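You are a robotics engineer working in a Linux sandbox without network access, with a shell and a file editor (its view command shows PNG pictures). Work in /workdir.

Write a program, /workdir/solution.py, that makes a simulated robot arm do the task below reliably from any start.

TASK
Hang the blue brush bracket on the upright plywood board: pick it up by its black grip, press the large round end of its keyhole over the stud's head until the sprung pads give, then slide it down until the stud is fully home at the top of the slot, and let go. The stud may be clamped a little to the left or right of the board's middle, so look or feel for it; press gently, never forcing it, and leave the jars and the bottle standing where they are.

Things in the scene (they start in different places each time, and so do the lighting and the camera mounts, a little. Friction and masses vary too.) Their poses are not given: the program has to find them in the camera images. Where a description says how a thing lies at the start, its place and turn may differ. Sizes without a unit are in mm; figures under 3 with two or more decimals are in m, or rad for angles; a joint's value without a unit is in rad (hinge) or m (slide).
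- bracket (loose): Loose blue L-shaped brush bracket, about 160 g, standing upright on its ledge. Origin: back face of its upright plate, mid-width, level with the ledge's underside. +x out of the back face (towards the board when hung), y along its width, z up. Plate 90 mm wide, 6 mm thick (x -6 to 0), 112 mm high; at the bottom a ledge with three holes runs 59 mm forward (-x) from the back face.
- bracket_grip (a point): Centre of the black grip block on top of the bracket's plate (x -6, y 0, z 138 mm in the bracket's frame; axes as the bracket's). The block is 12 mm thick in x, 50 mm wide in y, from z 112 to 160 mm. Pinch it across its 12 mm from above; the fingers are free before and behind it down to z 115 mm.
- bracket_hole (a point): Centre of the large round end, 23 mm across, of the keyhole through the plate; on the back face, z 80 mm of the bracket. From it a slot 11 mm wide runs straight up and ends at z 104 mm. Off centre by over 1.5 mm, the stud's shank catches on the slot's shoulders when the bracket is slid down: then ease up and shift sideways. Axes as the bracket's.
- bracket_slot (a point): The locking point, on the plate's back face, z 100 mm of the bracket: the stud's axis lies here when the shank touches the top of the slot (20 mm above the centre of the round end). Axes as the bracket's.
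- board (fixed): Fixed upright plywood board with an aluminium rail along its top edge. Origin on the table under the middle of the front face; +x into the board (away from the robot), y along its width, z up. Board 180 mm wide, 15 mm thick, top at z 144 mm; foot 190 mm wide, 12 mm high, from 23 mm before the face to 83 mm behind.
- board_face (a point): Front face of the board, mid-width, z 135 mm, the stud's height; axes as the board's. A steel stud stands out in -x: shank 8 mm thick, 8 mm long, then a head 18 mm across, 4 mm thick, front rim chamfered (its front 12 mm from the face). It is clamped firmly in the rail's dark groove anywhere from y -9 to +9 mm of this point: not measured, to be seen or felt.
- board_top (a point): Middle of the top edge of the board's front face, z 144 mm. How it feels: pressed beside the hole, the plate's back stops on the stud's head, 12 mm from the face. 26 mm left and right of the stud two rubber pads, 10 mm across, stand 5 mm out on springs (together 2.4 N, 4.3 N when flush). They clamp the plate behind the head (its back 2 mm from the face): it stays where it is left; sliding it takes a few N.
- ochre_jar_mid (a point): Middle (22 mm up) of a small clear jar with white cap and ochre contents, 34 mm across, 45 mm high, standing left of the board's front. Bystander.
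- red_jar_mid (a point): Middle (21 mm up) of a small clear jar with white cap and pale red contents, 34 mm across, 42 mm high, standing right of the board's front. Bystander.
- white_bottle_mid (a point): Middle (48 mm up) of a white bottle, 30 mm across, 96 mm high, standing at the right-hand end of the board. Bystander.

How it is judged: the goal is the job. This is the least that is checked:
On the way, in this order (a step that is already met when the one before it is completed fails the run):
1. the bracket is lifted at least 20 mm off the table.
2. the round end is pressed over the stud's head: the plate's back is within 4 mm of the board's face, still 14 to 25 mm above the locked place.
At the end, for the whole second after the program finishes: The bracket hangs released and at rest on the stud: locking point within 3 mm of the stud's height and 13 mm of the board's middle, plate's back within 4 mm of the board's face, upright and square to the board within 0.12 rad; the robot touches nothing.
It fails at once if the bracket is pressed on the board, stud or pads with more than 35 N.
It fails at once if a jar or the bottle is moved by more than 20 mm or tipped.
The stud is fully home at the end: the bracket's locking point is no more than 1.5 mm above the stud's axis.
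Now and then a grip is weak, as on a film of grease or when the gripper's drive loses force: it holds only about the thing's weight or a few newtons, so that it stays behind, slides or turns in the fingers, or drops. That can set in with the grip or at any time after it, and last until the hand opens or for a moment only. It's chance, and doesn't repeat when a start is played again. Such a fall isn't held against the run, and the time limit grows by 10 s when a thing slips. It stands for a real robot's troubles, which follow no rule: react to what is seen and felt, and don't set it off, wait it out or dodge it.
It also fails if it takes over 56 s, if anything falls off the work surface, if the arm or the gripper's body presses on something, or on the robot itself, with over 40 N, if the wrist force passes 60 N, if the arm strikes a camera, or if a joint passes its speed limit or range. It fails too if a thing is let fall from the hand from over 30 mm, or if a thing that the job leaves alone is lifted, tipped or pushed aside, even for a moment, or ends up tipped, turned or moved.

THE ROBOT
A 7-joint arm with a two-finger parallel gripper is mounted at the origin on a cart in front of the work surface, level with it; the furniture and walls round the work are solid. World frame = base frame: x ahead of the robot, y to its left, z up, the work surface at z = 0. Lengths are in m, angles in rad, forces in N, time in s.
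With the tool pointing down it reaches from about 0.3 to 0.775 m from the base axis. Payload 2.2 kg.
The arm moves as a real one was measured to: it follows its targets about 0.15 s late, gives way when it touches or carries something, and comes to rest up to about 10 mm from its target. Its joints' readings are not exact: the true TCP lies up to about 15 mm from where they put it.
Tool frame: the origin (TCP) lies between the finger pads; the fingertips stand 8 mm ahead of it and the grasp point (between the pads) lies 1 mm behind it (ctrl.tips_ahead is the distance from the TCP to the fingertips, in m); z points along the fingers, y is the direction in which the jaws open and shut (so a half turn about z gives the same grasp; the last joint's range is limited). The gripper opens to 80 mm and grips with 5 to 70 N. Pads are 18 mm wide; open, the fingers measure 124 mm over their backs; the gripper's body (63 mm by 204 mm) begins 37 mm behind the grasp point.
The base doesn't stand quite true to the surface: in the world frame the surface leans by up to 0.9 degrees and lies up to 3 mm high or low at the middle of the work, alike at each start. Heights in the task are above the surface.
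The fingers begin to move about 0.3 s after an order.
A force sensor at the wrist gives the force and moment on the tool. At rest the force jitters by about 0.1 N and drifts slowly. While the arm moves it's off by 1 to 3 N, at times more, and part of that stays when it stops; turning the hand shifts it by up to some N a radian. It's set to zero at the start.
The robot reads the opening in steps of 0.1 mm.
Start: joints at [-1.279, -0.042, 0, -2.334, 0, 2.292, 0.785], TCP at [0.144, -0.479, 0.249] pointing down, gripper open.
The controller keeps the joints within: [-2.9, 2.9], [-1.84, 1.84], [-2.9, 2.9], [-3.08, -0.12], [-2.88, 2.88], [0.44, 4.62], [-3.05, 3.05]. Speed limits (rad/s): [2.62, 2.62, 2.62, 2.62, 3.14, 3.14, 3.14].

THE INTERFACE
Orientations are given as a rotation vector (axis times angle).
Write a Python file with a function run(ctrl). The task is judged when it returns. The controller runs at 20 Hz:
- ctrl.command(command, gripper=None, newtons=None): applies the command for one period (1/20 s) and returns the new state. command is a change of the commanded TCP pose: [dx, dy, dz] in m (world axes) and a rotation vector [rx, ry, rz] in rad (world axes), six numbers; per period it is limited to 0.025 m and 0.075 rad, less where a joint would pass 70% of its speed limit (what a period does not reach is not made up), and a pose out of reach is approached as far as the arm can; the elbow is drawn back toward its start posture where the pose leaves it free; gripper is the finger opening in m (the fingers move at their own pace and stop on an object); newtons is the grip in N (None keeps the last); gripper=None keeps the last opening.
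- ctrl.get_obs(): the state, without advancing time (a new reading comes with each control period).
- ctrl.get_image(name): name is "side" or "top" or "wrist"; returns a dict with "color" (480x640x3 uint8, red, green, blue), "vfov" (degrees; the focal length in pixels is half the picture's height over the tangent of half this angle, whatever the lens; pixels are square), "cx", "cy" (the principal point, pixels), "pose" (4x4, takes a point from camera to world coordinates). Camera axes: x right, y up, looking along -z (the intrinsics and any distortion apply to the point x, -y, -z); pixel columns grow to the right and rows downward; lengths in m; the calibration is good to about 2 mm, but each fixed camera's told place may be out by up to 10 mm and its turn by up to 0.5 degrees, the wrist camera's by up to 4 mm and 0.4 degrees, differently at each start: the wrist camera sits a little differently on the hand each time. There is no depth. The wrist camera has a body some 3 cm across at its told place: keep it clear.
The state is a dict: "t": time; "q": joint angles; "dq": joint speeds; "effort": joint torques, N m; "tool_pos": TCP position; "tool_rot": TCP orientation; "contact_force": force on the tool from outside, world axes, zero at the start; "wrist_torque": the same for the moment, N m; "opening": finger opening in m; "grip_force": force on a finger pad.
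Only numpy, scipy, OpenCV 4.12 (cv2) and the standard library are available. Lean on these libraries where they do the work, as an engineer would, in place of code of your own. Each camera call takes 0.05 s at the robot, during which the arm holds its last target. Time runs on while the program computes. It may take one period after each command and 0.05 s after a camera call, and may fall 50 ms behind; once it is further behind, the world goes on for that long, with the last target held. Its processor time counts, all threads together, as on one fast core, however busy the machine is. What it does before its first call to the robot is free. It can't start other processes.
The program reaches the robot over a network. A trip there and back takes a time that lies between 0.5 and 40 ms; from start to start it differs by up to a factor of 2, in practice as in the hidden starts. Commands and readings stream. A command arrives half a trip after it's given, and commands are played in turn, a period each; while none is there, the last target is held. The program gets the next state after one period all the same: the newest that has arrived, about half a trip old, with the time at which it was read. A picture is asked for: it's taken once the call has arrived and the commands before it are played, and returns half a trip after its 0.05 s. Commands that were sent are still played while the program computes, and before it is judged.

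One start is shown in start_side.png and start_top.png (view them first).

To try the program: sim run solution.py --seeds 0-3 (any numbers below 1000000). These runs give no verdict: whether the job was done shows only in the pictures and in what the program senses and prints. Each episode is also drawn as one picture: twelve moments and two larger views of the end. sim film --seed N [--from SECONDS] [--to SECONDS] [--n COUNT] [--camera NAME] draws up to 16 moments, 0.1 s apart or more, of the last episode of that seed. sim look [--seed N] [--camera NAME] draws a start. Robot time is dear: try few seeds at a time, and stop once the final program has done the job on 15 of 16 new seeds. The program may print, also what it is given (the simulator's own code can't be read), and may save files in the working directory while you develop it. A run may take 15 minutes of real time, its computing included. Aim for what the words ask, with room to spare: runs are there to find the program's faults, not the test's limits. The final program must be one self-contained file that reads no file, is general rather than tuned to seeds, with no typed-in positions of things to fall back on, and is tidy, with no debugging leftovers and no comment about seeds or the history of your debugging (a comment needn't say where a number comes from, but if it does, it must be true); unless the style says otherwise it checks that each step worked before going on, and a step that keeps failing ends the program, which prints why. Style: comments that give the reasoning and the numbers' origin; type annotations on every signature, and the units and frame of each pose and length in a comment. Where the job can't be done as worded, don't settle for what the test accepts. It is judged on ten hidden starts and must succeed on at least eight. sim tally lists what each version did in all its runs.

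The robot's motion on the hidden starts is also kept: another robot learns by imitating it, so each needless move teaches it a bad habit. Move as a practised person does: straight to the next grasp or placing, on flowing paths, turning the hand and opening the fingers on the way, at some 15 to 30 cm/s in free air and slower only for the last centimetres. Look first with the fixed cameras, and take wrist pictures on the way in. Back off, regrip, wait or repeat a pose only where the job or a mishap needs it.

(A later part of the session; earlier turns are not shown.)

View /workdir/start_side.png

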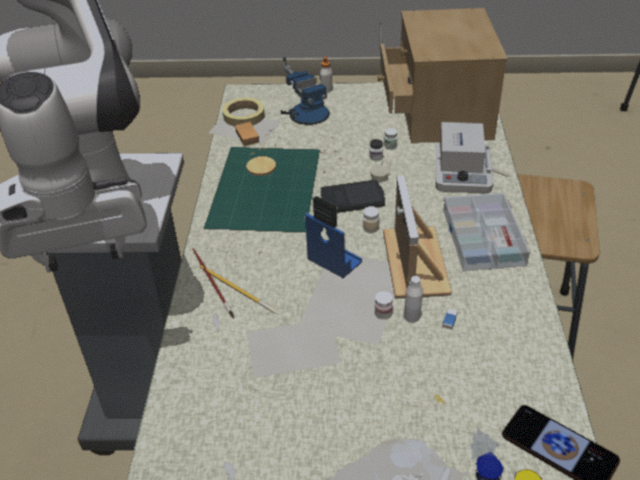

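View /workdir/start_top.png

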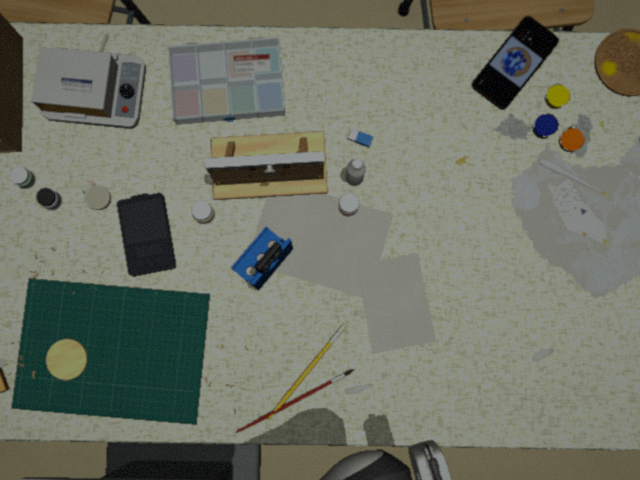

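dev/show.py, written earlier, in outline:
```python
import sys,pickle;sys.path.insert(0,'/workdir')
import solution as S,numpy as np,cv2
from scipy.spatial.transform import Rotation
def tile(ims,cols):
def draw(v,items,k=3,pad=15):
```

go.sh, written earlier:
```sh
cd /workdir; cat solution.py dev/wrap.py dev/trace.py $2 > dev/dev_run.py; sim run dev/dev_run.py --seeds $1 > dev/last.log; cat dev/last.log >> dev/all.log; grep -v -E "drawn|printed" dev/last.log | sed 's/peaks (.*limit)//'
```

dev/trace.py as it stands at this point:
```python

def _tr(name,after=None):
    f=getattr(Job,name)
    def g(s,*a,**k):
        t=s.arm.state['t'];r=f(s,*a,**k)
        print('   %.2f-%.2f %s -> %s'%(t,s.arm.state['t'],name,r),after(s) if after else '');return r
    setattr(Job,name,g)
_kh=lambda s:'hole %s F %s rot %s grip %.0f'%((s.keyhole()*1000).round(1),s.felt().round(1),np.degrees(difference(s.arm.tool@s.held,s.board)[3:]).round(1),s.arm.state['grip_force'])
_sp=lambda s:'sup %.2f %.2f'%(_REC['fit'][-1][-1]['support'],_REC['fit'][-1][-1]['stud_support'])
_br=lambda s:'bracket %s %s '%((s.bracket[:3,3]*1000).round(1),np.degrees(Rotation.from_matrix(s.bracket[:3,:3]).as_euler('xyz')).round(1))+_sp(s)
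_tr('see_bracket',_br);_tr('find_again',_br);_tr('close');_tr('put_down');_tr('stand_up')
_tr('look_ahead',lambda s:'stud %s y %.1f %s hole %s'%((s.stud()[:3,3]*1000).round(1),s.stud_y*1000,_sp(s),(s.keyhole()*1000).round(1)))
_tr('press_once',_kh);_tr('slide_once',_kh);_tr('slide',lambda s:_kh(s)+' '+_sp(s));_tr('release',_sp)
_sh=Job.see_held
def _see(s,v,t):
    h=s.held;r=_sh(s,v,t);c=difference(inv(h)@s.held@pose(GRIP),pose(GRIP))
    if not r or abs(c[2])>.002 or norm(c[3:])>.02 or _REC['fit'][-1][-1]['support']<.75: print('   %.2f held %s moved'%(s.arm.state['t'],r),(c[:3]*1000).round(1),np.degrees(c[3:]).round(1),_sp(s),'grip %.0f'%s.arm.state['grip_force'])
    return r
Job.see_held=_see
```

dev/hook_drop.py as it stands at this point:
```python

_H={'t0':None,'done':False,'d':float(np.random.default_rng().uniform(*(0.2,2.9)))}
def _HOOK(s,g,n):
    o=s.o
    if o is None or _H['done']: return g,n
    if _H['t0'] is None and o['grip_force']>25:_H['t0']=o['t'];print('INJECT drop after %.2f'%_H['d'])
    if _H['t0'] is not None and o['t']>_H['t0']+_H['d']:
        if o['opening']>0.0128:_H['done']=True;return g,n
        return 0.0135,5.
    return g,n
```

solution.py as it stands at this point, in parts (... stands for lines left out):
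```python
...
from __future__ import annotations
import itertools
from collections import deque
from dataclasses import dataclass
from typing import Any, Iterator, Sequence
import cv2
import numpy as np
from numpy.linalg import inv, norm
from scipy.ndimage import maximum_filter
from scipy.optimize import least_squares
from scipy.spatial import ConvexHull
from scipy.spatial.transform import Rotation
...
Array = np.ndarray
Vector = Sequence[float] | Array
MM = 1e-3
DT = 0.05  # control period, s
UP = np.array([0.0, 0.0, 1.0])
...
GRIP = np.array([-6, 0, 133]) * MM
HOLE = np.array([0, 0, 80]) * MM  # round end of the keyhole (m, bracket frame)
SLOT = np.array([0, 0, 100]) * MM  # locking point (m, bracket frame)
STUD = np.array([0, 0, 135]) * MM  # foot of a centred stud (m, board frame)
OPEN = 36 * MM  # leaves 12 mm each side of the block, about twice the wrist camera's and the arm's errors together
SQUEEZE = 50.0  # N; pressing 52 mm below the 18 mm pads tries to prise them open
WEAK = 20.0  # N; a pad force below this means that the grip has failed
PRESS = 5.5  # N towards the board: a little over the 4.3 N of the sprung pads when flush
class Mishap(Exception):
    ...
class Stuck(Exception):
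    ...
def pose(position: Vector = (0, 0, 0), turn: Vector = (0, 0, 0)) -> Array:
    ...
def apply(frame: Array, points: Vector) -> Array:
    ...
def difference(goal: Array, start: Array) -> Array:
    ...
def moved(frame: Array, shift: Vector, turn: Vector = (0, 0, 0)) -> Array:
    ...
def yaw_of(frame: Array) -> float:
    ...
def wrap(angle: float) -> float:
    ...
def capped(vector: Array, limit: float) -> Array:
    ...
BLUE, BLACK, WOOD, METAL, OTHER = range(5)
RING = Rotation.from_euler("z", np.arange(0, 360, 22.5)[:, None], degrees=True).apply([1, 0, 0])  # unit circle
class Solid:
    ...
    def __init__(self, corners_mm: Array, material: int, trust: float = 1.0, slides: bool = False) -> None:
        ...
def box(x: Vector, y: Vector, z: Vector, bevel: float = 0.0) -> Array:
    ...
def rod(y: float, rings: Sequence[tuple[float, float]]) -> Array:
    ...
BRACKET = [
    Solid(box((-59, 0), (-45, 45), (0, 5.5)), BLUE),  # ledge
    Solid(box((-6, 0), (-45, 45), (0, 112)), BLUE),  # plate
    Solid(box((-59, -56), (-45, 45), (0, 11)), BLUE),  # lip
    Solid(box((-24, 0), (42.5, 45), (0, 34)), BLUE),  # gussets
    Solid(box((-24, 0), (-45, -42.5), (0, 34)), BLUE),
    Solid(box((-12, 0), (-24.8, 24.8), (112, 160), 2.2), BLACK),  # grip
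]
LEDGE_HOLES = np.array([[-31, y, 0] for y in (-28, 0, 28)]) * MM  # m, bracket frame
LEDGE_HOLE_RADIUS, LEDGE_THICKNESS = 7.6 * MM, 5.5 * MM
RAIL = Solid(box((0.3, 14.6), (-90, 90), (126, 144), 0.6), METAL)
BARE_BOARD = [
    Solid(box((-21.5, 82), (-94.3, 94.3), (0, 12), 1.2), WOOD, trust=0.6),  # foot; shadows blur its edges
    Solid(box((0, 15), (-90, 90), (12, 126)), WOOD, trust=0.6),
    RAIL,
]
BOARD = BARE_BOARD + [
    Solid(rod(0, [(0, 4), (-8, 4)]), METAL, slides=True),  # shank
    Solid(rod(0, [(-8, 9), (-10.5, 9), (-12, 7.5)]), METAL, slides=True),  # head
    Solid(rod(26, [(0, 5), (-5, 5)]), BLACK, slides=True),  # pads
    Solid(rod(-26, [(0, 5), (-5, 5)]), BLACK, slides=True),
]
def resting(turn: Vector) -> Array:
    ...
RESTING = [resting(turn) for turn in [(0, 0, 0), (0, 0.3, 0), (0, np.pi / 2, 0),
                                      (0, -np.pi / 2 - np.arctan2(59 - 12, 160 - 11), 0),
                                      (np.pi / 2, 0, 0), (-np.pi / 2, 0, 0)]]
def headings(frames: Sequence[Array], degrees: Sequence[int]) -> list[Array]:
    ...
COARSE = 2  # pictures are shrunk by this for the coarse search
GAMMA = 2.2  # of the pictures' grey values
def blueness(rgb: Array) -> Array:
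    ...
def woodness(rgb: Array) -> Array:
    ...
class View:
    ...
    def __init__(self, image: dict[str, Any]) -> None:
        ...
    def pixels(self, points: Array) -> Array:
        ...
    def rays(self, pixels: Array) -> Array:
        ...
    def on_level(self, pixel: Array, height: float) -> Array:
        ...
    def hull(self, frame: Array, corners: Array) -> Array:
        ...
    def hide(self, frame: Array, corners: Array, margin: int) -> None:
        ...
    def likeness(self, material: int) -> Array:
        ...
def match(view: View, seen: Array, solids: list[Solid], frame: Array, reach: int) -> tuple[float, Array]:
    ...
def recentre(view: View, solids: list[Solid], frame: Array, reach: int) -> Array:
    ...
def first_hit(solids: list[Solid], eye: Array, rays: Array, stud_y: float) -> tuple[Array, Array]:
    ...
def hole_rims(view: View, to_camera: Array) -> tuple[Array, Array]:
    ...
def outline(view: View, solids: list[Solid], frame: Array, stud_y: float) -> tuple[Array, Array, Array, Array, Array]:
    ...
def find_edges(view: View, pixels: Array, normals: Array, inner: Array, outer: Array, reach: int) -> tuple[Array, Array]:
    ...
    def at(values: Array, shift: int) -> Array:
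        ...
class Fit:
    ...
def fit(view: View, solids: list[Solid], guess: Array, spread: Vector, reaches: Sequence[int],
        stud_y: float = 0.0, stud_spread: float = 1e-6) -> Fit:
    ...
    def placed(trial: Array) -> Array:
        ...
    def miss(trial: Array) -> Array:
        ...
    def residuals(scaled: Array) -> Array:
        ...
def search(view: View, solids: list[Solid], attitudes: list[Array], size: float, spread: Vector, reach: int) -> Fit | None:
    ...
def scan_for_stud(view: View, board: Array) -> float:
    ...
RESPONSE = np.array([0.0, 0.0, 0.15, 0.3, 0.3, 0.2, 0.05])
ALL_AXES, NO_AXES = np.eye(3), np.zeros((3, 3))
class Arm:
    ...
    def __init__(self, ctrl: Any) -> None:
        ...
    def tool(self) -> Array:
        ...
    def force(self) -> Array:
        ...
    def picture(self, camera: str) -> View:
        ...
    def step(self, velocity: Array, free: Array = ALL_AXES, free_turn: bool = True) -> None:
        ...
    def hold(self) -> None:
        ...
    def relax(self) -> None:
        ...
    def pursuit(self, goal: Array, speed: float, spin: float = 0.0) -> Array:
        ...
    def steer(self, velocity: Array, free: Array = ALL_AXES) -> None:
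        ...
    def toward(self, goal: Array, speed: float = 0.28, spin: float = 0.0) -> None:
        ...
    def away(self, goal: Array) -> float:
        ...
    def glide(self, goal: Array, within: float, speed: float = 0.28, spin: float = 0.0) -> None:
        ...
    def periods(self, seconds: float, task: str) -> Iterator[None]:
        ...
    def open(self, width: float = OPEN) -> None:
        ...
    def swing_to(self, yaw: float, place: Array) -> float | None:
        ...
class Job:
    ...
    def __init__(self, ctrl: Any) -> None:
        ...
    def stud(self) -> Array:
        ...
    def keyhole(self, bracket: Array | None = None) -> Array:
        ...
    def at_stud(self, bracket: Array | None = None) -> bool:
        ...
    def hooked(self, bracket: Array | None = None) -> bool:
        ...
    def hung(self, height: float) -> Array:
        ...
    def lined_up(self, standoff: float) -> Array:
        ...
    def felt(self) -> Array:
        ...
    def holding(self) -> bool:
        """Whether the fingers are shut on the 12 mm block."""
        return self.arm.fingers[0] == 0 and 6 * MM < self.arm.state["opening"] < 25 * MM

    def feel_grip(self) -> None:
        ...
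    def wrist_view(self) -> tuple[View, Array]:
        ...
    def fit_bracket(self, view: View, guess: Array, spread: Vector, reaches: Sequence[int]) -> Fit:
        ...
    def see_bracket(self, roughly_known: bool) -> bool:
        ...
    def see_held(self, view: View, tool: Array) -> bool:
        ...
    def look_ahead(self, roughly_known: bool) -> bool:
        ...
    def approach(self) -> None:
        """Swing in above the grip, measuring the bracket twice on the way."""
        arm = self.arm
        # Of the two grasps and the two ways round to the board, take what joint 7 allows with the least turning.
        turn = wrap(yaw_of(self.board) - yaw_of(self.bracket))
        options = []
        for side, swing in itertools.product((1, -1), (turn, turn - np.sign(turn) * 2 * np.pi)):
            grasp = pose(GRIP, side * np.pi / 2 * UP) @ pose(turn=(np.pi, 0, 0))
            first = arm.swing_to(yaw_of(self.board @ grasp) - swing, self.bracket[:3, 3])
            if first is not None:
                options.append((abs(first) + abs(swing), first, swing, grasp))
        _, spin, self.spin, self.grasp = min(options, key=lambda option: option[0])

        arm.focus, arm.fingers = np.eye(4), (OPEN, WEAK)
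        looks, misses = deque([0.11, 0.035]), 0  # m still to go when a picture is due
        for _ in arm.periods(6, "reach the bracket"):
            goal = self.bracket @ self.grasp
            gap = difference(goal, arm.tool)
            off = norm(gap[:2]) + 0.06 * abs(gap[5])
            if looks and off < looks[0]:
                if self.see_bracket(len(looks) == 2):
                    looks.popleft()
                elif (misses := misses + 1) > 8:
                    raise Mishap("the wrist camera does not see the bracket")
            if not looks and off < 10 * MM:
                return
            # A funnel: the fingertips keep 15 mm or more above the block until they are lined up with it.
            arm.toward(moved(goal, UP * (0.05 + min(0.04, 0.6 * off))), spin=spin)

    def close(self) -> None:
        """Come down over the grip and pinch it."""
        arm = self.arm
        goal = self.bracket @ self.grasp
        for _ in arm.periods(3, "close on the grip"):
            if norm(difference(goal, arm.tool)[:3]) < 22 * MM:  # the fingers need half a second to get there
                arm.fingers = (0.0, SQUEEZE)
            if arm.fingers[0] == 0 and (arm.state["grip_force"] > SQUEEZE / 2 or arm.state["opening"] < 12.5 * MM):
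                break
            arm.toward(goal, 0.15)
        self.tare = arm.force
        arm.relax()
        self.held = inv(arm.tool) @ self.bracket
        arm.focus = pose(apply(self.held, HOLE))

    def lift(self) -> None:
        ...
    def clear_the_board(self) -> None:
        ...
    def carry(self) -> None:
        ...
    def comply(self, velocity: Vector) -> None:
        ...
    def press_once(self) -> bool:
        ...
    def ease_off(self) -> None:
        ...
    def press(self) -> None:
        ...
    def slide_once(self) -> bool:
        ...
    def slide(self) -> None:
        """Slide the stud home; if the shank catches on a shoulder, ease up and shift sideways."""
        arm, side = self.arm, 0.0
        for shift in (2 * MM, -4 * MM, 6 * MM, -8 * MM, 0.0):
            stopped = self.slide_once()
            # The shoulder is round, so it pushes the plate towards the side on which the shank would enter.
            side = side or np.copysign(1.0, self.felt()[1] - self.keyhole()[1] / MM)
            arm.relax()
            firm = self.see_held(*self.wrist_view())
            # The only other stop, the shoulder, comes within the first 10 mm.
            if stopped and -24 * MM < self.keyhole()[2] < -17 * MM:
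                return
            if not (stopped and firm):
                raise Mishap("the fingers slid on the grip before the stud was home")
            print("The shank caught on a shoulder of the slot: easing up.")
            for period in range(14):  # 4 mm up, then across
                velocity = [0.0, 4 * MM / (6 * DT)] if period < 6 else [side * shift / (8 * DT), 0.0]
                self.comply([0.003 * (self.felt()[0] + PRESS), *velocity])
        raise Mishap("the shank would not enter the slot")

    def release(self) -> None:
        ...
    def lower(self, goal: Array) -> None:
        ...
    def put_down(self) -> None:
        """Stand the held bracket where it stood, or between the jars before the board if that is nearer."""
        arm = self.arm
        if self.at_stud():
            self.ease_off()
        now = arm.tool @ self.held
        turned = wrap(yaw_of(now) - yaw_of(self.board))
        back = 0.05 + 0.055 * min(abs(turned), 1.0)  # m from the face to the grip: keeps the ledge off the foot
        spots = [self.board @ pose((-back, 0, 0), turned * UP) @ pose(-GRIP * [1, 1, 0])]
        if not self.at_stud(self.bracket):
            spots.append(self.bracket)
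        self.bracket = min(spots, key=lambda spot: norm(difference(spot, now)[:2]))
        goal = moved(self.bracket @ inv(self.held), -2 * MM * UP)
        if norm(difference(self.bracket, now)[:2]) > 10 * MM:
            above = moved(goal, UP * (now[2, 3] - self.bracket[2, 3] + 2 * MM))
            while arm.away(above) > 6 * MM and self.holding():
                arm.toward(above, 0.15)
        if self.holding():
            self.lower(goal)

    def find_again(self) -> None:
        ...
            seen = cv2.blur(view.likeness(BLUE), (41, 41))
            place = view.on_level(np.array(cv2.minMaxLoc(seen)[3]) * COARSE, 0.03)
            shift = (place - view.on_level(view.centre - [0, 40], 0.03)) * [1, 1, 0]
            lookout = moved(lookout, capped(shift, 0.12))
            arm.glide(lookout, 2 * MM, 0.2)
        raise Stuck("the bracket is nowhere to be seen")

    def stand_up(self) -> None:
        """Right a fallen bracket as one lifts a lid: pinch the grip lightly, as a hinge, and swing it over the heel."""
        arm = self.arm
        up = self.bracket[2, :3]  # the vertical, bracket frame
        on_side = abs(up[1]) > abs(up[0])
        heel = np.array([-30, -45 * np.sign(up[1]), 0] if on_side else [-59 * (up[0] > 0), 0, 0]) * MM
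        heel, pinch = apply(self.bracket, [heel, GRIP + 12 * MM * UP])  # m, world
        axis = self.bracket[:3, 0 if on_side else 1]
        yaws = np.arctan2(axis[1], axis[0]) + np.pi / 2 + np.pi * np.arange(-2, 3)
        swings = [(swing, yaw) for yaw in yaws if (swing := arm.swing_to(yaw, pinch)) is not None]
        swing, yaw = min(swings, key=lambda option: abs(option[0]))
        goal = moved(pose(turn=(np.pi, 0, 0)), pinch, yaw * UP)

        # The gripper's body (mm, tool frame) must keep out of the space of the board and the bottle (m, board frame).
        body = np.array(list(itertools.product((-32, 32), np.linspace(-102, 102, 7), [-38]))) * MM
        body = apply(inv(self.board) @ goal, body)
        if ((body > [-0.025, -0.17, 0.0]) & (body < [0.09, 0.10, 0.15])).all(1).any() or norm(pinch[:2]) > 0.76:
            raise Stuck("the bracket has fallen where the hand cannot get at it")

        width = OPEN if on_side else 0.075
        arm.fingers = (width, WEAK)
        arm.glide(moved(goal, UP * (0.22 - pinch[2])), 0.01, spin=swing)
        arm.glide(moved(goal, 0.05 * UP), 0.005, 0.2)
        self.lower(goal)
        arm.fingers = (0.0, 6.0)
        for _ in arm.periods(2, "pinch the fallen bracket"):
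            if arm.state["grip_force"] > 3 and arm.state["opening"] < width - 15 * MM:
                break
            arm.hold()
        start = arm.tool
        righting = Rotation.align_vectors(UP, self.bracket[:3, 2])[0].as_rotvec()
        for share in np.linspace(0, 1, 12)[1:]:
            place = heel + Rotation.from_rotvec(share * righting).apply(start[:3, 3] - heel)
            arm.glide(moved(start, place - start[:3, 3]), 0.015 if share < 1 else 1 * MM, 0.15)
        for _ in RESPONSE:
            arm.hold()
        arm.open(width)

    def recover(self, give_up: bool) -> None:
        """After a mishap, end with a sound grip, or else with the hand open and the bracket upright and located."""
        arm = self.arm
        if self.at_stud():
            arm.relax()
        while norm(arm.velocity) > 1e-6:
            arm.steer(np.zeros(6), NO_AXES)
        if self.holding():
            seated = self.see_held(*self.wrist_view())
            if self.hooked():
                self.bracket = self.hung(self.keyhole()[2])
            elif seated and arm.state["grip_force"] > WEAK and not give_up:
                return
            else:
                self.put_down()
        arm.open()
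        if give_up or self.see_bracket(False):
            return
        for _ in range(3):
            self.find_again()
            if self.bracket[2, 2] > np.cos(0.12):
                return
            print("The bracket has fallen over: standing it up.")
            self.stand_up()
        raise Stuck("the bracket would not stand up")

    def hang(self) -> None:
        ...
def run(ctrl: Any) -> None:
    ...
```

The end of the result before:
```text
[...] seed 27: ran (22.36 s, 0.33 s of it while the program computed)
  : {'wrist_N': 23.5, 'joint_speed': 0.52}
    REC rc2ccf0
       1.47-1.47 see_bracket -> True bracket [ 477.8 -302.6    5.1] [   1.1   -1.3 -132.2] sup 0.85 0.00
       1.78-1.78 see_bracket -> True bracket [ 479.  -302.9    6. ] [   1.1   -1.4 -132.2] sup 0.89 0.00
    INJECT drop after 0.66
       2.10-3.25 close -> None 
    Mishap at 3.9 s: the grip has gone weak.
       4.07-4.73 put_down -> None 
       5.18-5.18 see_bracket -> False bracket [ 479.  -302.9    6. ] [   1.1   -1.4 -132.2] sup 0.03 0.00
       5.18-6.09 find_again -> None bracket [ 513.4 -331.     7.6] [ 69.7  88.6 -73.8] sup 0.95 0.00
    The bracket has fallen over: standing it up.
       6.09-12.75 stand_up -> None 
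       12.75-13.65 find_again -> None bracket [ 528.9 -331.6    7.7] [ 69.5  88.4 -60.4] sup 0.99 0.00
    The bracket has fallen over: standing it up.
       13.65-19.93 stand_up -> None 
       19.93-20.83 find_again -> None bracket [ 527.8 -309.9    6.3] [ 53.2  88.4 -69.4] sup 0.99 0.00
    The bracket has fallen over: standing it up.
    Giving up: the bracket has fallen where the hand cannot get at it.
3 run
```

```bash
cd /workdir && sim film --seed 27 --from 7.5 --to 13.5 --n 12 --camera side; python3 -c "
import sys;sys.path.insert(0,'dev')
from show import *
for r,a,b in (('r87dfc3',3.1,4.9),('rc2ccf0',3.6,5.2),('rc2ccf0',8.6,12.8)):
  R=load(r);print(r)
  for c,g,n,o in R['cmd'][::1 if b<6 else 2]:
    if a<o['t']<b: print('%.2f'%o['t'],(np.array(o['tool_pos'])*1000).round(1),np.round(o['contact_force'],1),'%.1f %.1f'%(o['opening']*1000,o['grip_force']),g,n)
"
```

```text
picture: /workdir/pics/part_4_27.png
r87dfc3
3.13 [ 453.9 -269.9  140.6] [-0.1  0.2  0.1] 16.2 0.0 0.0 50.0
3.18 [ 453.8 -270.   140.5] [-1.1 -0.   1.8] 11.7 50.1 0.0 50.0
3.23 [ 453.7 -270.2  140.5] [-0.5  0.5  1.9] 11.7 50.0 0.0 50.0
3.28 [ 453.8 -270.2  140.5] [-0.5  0.5  2.9] 11.7 50.0 0.0 50.0
3.33 [ 453.9 -270.1  140.5] [-0.3  0.1  2.9] 11.7 50.0 0.0 50.0
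3.38 [ 454.  -270.1  140.5] [-0.5  0.4  0.6] 11.7 50.0 0.0 50.0
3.43 [ 454.1 -270.4  140.8] [-0.3  0.4 -2. ] 11.7 50.0 0.0 50.0
3.48 [ 454.7 -271.1  142.1] [-0.6  0.4 -3.2] 11.9 5.0 0.0135 5.0
3.53 [ 456.  -272.4  145.7] [ 0.8 -0.4 -3.3] 11.9 5.0 0.0135 5.0
3.58 [ 457.4 -273.9  151.7] [ 1.4  0.7 -1.8] 11.9 5.0 0.0135 5.0
3.63 [ 458.5 -274.9  159.8] [ 1.3 -0.5 -2. ] 11.9 5.0 0.0135 5.0
3.68 [ 459.1 -275.5  168.6] [ 0.5  1.2 -1.6] 11.9 5.0 0.0135 5.0
3.79 [ 458.4 -274.7  183.4] [-0.6  1.   0.3] 12.9 0.0 0.0135 5.0
3.84 [ 457.9 -274.2  186.9] [-0.6  0.2  0.8] 13.3 0.0 0.0 50.0
3.89 [ 457.3 -273.5  188. ] [0.2 0.  1.3] 13.4 0.0 0.0 50.0
3.94 [ 456.  -272.7  186.7] [ 0.7 -0.1  0.2] 13.5 0.0 0.0 50.0
3.99 [ 453.4 -271.5  183.8] [ 0.7  0.5 -0.4] 13.5 0.0 0.0 50.0
4.04 [ 450.4 -270.2  179.9] [0.1 0.9 0.2] 13.5 0.0 0.0 50.0
4.09 [ 447.7 -269.3  175.8] [-0.5 -0.6 -0. ] 13.5 0.0 0.0 50.0
4.14 [ 445.7 -268.6  171.2] [-0.9 -0.7  1. ] 11.8 0.0 0.0 50.0
4.19 [ 445.  -268.2  166.2] [-0.5 -0.   1.4] 8.0 0.0 0.0 50.0
4.24 [ 445.2 -268.2  160.5] [-0.8  0.6  0.5] 3.6 0.0 0.0 50.0
4.29 [ 445.7 -268.2  154.6] [-0.7  0.3  0.9] 1.2 0.0 0.0 50.0
4.34 [ 446.3 -268.2  149.1] [-0.9 -0.1 -0.4] 0.5 0.0 0.036000000000000004 20.0
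4.39 [ 445.8 -268.1  146.3] [-0.2  0.3 -2.4] 0.4 0.0 0.036000000000000004 20.0
4.44 [ 446.1 -268.8  147.4] [-0.3  1.1 -0.3] 0.4 0.0 0.036000000000000004 20.0
4.49 [ 447.2 -269.7  150.1] [ 0.9 -0.5  0.3] 0.4 0.0 0.036000000000000004 20.0
4.54 [ 448.1 -270.3  152.8] [0.5 0.9 0.7] 0.4 0.0 0.036000000000000004 20.0
4.59 [ 448.6 -270.5  155. ] [0.2 0.1 0.7] 0.4 0.0 0.036000000000000004 20.0
4.64 [ 448.8 -270.5  156.3] [-0.5  0.   0.3] 2.1 0.0 0.036000000000000004 20.0
4.69 [ 448.8 -270.4  156.9] [-0.3  0.2  0.5] 5.9 0.0 0.036000000000000004 20.0
4.74 [ 448.8 -270.4  156.9] [-0.3  0.3 -0.1] 10.5 0.0 0.036000000000000004 20.0
4.85 [ 448.6 -270.5  156.8] [-0.1 -0.   0.1] 21.1 0.0 0.036000000000000004 20.0
rc2ccf0
3.65 [ 490.  -300.1  156.6] [-0.3 -0.5 -4.1] 11.7 49.7 0.0 50.0
3.77 [ 491.2 -300.8  181.3] [ 0.8 -1.4 -0.7] 11.7 49.7 0.0 50.0
3.82 [ 490.8 -300.2  190.7] [ 1.6 -0.9 -0.1] 11.7 49.7 0.0 50.0
3.87 [ 489.8 -299.3  197.7] [-0.1  0.5 -1.9] 11.7 49.7 0.0 50.0
3.92 [ 489.  -298.4  202.9] [-0.8  0.9 -0.7] 11.9 5.0 0.0135 5.0
3.97 [ 488.3 -297.8  206.6] [-0.8  0.7 -1.7] 11.9 5.0 0.0135 5.0
4.02 [ 488.3 -297.9  208.9] [-0.1  0.6 -1.3] 11.9 5.0 0.0135 5.0
4.07 [ 488.8 -298.5  210.2] [ 0.1  0.2 -1.7] 11.9 5.0 0.0135 5.0
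4.18 [ 488.8 -299.8  211.8] [ 0.3  0.2 -1.8] 11.9 5.0 0.0135 5.0
4.23 [ 488.8 -300.2  212.1] [-0.1  0.3  0.1] 12.9 0.0 0.0135 5.0
4.28 [ 489.  -300.4  212.4] [-0.6 -0.1  0.6] 13.3 0.0 0.0 50.0
4.33 [ 489.  -300.2  211.8] [-0.4  1.   1.2] 13.4 0.0 0.0 50.0
4.38 [ 488.7 -299.6  209.5] [0.  1.3 1.2] 13.5 0.0 0.0 50.0
4.43 [ 488.1 -298.8  205. ] [-0.1  0.7  0.5] 13.5 0.0 0.0 50.0
4.48 [ 487.  -297.8  198.6] [-0.7  0.2 -0.1] 13.5 0.0 0.0 50.0
4.53 [ 486.2 -296.8  190.7] [-1.2  0.3  1.7] 13.5 0.0 0.0 50.0
4.58 [ 486.2 -296.2  182. ] [0.1 1.  1.5] 12.4 0.0 0.0 50.0
4.63 [ 486.4 -295.7  172.9] [ 0.6 -0.4  0.4] 8.8 0.0 0.0 50.0
4.68 [ 486.7 -295.2  163.9] [ 0.6 -0.7 -1.1] 4.2 0.0 0.0 50.0
4.73 [ 486.9 -294.8  155.3] [ 0.8 -0.3 -1.6] 1.4 0.0 0.0 50.0
4.78 [ 487.1 -294.5  148.1] [ 0.  -0.1 -2.5] 0.5 0.0 0.036000000000000004 20.0
4.83 [ 486.8 -294.3  144.6] [-0.7  1.  -3.5] 0.4 0.0 0.036000000000000004 20.0
4.88 [ 487.8 -295.2  146.4] [-0.7  1.3  0. ] 0.4 0.0 0.036000000000000004 20.0
4.93 [ 489.6 -296.6  150.8] [0.7 0.4 1.2] 0.4 0.0 0.036000000000000004 20.0
4.98 [ 490.6 -297.5  155.3] [0.4 0.  0.7] 0.4 0.0 0.036000000000000004 20.0
5.03 [ 490.8 -297.8  158.8] [0.7 0.1 1. ] 0.4 0.0 0.036000000000000004 20.0
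5.08 [ 490.7 -297.8  161. ] [-0.2  0.2  0.8] 1.6 0.0 0.036000000000000004 20.0
5.13 [ 490.7 -297.7  161.9] [-0.3  0.4  0.5] 5.2 0.0 0.036000000000000004 20.0
5.18 [ 490.5 -297.6  161.8] [0.  0.1 0.2] 9.7 0.0 0.036000000000000004 20.0
rc2ccf0
8.65 [ 394.8 -413.6   62.5] [ 0.5 -0.7  0.4] 75.0 0.0 0.075 20.0
8.75 [ 394.7 -413.8   52. ] [-0.8  0.2  1.4] 75.0 0.0 0.075 20.0
8.85 [ 394.2 -413.4   37.1] [ 0.9  0.9 -0.9] 75.0 0.0 0.075 20.0
8.95 [ 394.4 -413.5   23.2] [-1.4  1.2 -1.5] 75.0 0.0 0.075 20.0
9.05 [ 395.6 -414.7   17.3] [-3.3  3.9 -0.4] 74.8 0.3 0.075 20.0
9.15 [ 397.9 -417.3   19.1] [-0.6  0.9 -0.1] 75.0 0.0 0.075 20.0
9.25 [ 398.6 -418.6   19.2] [-0.2  0.5  0.1] 75.0 0.0 0.075 20.0
9.35 [ 397.9 -418.3   17.6] [-0.6  0.8 -0. ] 75.0 0.0 0.075 20.0
9.45 [ 397.6 -418.1   16.7] [-3.3  3.9  8.2] 75.0 4.1 0.075 20.0
9.55 [ 397.7 -418.2   16.8] [-2.8  3.2  4.9] 75.0 2.3 0.0 6.0
9.65 [ 397.7 -418.2   16.8] [-2.4  2.8  4.4] 75.0 2.1 0.0 6.0
9.75 [ 397.7 -418.2   16.8] [-2.6  3.   5. ] 75.0 2.4 0.0 6.0
9.85 [ 397.7 -418.2   16.8] [-0.4  0.4  0.6] 70.2 0.2 0.0 6.0
9.95 [ 397.7 -418.2   16.8] [-0.8  0.6  0.4] 61.0 0.1 0.0 6.0
10.05 [ 397.7 -418.2   16.8] [-0.9  0.8  0.4] 51.0 0.1 0.0 6.0
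10.15 [ 397.7 -418.2   16.8] [-0.4  1.   0.5] 50.5 6.0 0.0 6.0
10.25 [ 397.7 -418.2   16.8] [-0.5  0.6  0.6] 50.5 6.0 0.0 6.0
10.35 [ 398.3 -418.6   17.9] [-0.8  1.1 -2.3] 50.5 6.0 0.0 6.0
10.45 [ 402.1 -420.1   25.4] [-1.4  1.1 -2.1] 50.5 6.0 0.0 6.0
10.55 [ 407.6 -420.5   39.9] [ 0.   0.5 -1.5] 50.4 6.0 0.0 6.0
10.65 [ 413.4 -418.5   57.7] [ 0.3 -0.6 -0.6] 50.3 6.0 0.0 6.0
10.75 [ 418.3 -413.8   74. ] [-0.4  0.9  0.1] 50.2 5.9 0.0 6.0
10.85 [ 422.9 -407.5   87. ] [-0.3 -0.1  0.2] 50.1 6.0 0.0 6.0
10.95 [ 428.  -401.2   97.4] [-1.6  1.  -0.5] 50.1 6.0 0.0 6.0
11.05 [ 434.2 -394.6  106.5] [-0.3  0.4 -1.4] 50.0 6.0 0.0 6.0
11.15 [ 441.  -387.3  114.9] [-1.5 -0.   0.3] 50.0 6.0 0.0 6.0
11.25 [ 448.9 -379.7  123.2] [-1.1  1.4 -0.2] 50.0 6.0 0.0 6.0
11.35 [ 458.2 -372.2  131.1] [-0.4  0.5 -0.3] 50.0 6.0 0.0 6.0
11.45 [ 468.1 -364.8  137.9] [-3.5  0.9  2.1] 50.0 6.0 0.0 6.0
11.55 [ 476.2 -358.3  144.2] [-5.7 -0.3  3.3] 50.0 6.0 0.0 6.0
11.65 [ 484.4 -351.8  150.2] [-7.5 -1.4  6.8] 50.0 6.0 0.0 6.0
11.75 [ 493.7 -344.4  155.3] [-7.5 -0.2  8.4] 50.1 6.0 0.0 6.0
11.85 [ 503.8 -335.1  159.5] [-5.8  1.1  8.7] 50.2 6.0 0.0 6.0
11.95 [ 511.4 -327.6  161.9] [-4.8  1.6  8.6] 50.4 6.0 0.0 6.0
12.05 [ 514.7 -324.8  161.7] [-4.8  2.   9.8] 50.5 6.0 0.0 6.0
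12.15 [ 515.3 -325.4  160.1] [-5.8  1.3  9.9] 50.5 6.0 0.0 6.0
12.25 [ 515.5 -326.   158.8] [-6.1  1.   9.7] 50.5 6.0 0.0 6.0
12.35 [ 515.6 -326.4  158.6] [-5.4  1.   8.8] 50.1 20.0 0.075 20.0
12.45 [ 515.6 -326.4  158.7] [-5.8  1.2  9.2] 50.1 20.0 0.075 20.0
12.55 [ 515.6 -326.4  158.7] [-5.6  1.1  9.2] 50.1 20.0 0.075 20.0
12.65 [ 515.6 -326.4  158.5] [-0.7 -0.   1.3] 51.2 0.2 0.075 20.0
12.75 [ 515.5 -325.4  154. ] [-1.1  1.4  0.1] 59.3 0.4 0.075 20.0
```

View /workdir/pics/part_4_27.png

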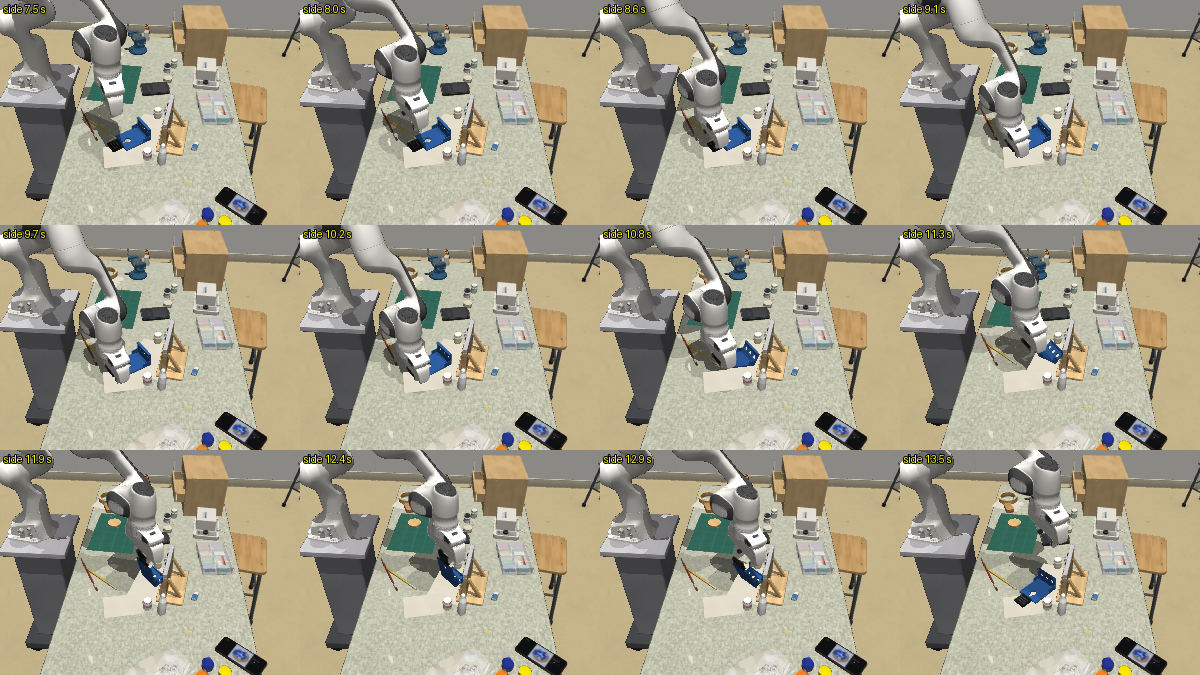

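```bash
cd /workdir && python3 - <<'EOF'
s=open('solution.py').read()
def rep(a,b):
    global s
    assert s.count(a)==1,(s.count(a),a)
    s=s.replace(a,b)
rep('''        """Whether the fingers are shut on the 12 mm block."""
        return self.arm.fingers[0] == 0 and 6 * MM < self.arm.state["opening"] < 25 * MM
''','''        """Whether the fingers are shut with the block, 12 mm at its thinnest, between them."""
        return self.arm.fingers[0] == 0 and self.arm.state["opening"] > 6 * MM
''')
rep('''        # Of the two grasps and''','''        # A dropped bracket may stand so near the board that a finger's back, 40 mm out, must stay above the stud.
        x, y, z = apply(inv(self.board) @ self.bracket, GRIP)  # m, board frame
        grip = GRIP + 21 * MM * UP * (abs(x) < 0.052 and abs(y) < 0.11 and z < 0.145)
        # Of the two grasps and''')
rep('grasp = pose(GRIP, side','grasp = pose(grip, side')
rep('''        self.held = inv(arm.tool) @ self.bracket
        arm.focus''','''        self.held = inv(arm.tool) @ self.bracket
        self.held[1, 3] -= apply(self.held, GRIP)[1]  # the fingers centre the block
        arm.focus''')
rep('''            # The only other stop, the shoulder, comes within the first 10 mm.
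            if stopped and -24 * MM < self.keyhole()[2] < -17 * MM:
                return
''','''            # The only other stop, the shoulder, comes within the first 10 mm.
            if stopped and self.keyhole()[2] < -17 * MM:
                return
''')
rep('''        back = 0.05 + 0.055 *''','''        back = 0.055 + 0.05 *''')
rep('''        if norm(difference(self.bracket, now)[:2]) > 10 * MM:
            above = moved(goal, UP * (now[2, 3] - self.bracket[2, 3] + 2 * MM))
            while arm.away(above) > 6 * MM and self.holding():
                arm.toward(above, 0.15)
''','''        gap = difference(self.bracket, now)
        above = moved(goal, UP * (2 * MM - gap[2]))
        if norm(gap[:2]) > 10 * MM or norm(gap[3:]) > 0.1:
            while arm.away(above) > 6 * MM and self.holding():
                arm.toward(above, 0.15)
''')
a=s.index('    def stand_up(self)');b=s.index('    def recover(self')
s=s[:a]+'''    def pinch_fallen(self, axis: Array, width: float) -> None:
        """Pinch the fallen bracket's grip lightly from above, along a level `axis` (world), opening `width` (m)."""
        arm = self.arm
        pinch = apply(self.bracket, GRIP + 12 * MM * UP)  # m, world
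        pinch[2] = max(pinch[2], self.board[2, 3] + 10 * MM)  # the fingertips stay off the table
        yaws = np.arctan2(axis[1], axis[0]) + np.pi / 2 + np.pi * np.arange(-2, 3)
        swings = [(swing, yaw) for yaw in yaws if (swing := arm.swing_to(yaw, pinch)) is not None]
        swing, yaw = min(swings, key=lambda option: abs(option[0]))
        goal = moved(pose(turn=(np.pi, 0, 0)), pinch, yaw * UP)

        # The gripper's body (mm, tool frame) must keep out of the space of the board and the bottle (m, board frame).
        body = np.array(list(itertools.product((-32, 32), np.linspace(-102, 102, 7), [-38]))) * MM
        body = apply(inv(self.board) @ goal, body)
        if ((body > [-0.025, -0.17, 0.0]) & (body < [0.09, 0.10, 0.15])).all(1).any() or norm(pinch[:2]) > 0.76:
            raise Stuck("the bracket has fallen where the hand cannot get at it")

        arm.fingers = (width, WEAK)
        arm.glide(moved(goal, UP * (0.22 - pinch[2])), 0.01, spin=swing)
        arm.glide(moved(goal, 0.06 * UP), 0.02, 0.2)
        self.lower(goal)
        arm.fingers = (0.0, 6.0)
        for _ in arm.periods(2, "pinch the fallen bracket"):
            if arm.state["opening"] < (width - 15 * MM if arm.state["grip_force"] > 3 else 6 * MM):
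                return
            arm.hold()

    def stand_up(self) -> None:
        """Right a fallen bracket: lift it in a light pinch, which lets it swing down, then level it and set it down."""
        arm, lying = self.arm, self.bracket
        on_side = abs(lying[2, 1]) > abs(lying[2, 0])
        width = OPEN if on_side else 0.075  # m; across the block's 12 mm or its 50 mm
        self.pinch_fallen(lying[:3, 0 if on_side else 1], width)
        held = inv(arm.tool) @ lying
        arm.glide(moved(arm.tool, UP * (self.board[2, 3] + 0.18 - arm.tool[2, 3])), 1 * MM, 0.15)
        arm.fingers = (0.0, SQUEEZE)
        for _ in RESPONSE:
            arm.hold()

        # Friction between the pads stops it some way short of hanging straight, so the picture must tell how far.
        view, tool = self.wrist_view()
        righting = Rotation.align_vectors(UP, lying[:3, 2])[0].as_rotvec()
        guesses = [moved(tool, (0, 0, 0), share * righting) @ held for share in np.linspace(0.3, 1, 8)]
        fits = [fit(view, BRACKET, guess, [4 * MM] * 3 + [0.1] * 3, (16, 6, 2)) for guess in guesses]
        found = max(fits, key=lambda other: other.support)
        if self.holding() and found.support > 0.5:
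            self.held = inv(tool) @ found.pose
        else:
            self.held = inv(tool) @ guesses[3]
        # It goes where its plate lay, which is known to be free, but keeps off the board's foot.
        upright = pose(turn=yaw_of(moved(lying, (0, 0, 0), righting)) * UP)
        middle = apply(lying, [0, 0, 0.056]) - apply(upright, [-0.03, 0, 0])  # m, world
        upright[:3, 3] = [*middle[:2], self.board[2, 3]]
        x, y, _ = apply(inv(self.board) @ upright, BRACKET[0].corners).T  # m, board frame
        self.bracket = moved(upright, -self.board[:3, 0] * max(x.max() + 0.045, 0.0) * (abs(y).min() < 0.1))
        self.put_down()
        arm.open(width)

'''+s[b:]
rep('''        turned = wrap(yaw_of(now) - yaw_of(self.board))
''','''        turned = wrap(yaw_of(now) - yaw_of(self.board))  # rad
''')
open('solution.py','w').write(s)
EOF
sed -i "s/_tr('put_down');/_tr('put_down',_br);_tr('pinch_fallen');/" dev/trace.py
sed "s/uniform(\*(0.2,2.9))/uniform(*(0.6,0.7))/" dev/hook_drop.py > dev/h.py; bash dev/go.sh 27 dev/h.py | grep -v look_ahead;sed "s/uniform(\*(0.2,2.9))/uniform(*(1.97,1.99))/" dev/hook_drop.py > dev/h.py; bash dev/go.sh 26 dev/h.py | grep -v look_ahead
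```

```text
seed 27: ran (26.76 s, 0.42 s of it while the program computed)
  : {'wrist_N': 13.73, 'joint_speed': 0.52}
    REC r1554ac
       1.47-1.47 see_bracket -> True bracket [ 477.8 -302.6    5.1] [   1.1   -1.3 -132.2] sup 0.85 0.00
       1.78-1.78 see_bracket -> True bracket [ 479.  -302.9    6. ] [   1.1   -1.4 -132.2] sup 0.89 0.00
    INJECT drop after 0.64
       2.10-3.25 close -> None 
    Mishap at 3.9 s: the grip has gone weak.
       4.07-4.73 put_down -> None bracket [ 479.  -302.9    6. ] [   1.1   -1.4 -132.2] sup 0.96 0.00
       5.18-5.18 see_bracket -> False bracket [ 479.  -302.9    6. ] [   1.1   -1.4 -132.2] sup 0.05 0.00
       5.18-6.09 find_again -> None bracket [ 512.8 -340.4    8. ] [ 65.3  88.7 -73.2] sup 0.98 0.00
    The bracket has fallen over: standing it up.
       6.09-10.88 pinch_fallen -> None 
       12.63-14.38 put_down -> None bracket [ 448.7 -397.8    6. ] [   0.     0.  -137.4] sup 0.84 0.00
       6.09-14.82 stand_up -> None 
       14.82-15.68 find_again -> None bracket [ 447.4 -404.7    7.3] [   1.5   -1.4 -136.1] sup 0.96 0.00
       15.68-15.68 see_bracket -> True bracket [ 447.5 -404.7    7.4] [   1.5   -1.4 -136. ] sup 0.97 0.00
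       17.04-17.04 see_bracket -> True bracket [ 443.7 -403.9    7.4] [   1.2   -1.4 -136.1] sup 0.92 0.00
       17.46-18.61 close -> None 
       20.98-23.32 press_once -> True hole [ 0.3 -0.9 -0.2] F [-6.1  0.3  1.3] rot [-0.3  1.4  0.2] grip 50
       23.32-24.27 slide_once -> True hole [ -0.1  -0.4 -20.8] F [-9.6  0.6  9.4] rot [-0.5  0.9 -0.1] grip 50
       23.32-24.32 slide -> None hole [ -0.5  -0.3 -20.7] F [-9.6  0.8 10.8] rot [-0.5  1.2 -0. ] grip 50 sup 1.00 0.00
    Hung after 25.4 s; the locking point is seen -0.1 mm above the stud.
       24.32-25.38 release -> None sup 1.00 0.00
1 run
seed 26: ran (11.06 s, 1.17 s of it while the program computed)
  : {'wrist_N': 15.22, 'joint_speed': 0.48}
    REC ra5abf4
       1.32-1.32 see_bracket -> True bracket [ 449.5 -307.1    5.3] [-0.4 -0.9 -6.6] sup 0.82 0.00
       1.74-1.74 see_bracket -> True bracket [ 449.4 -309.5    8.1] [-1.  -0.9 -6.7] sup 0.82 0.00
    INJECT drop after 1.99
       2.01-3.16 close -> None 
    Mishap at 5.2 s: the grip has gone weak.
       5.24-6.00 put_down -> None bracket [ 496.  -313.4    9.3] [-1.7 -0.   1.5] sup 0.99 0.00
       6.45-6.45 see_bracket -> False bracket [ 496.  -313.4    9.3] [-1.7 -0.   1.5] sup 0.15 0.00
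    Giving up: the bracket is nowhere to be seen.
1 run
```

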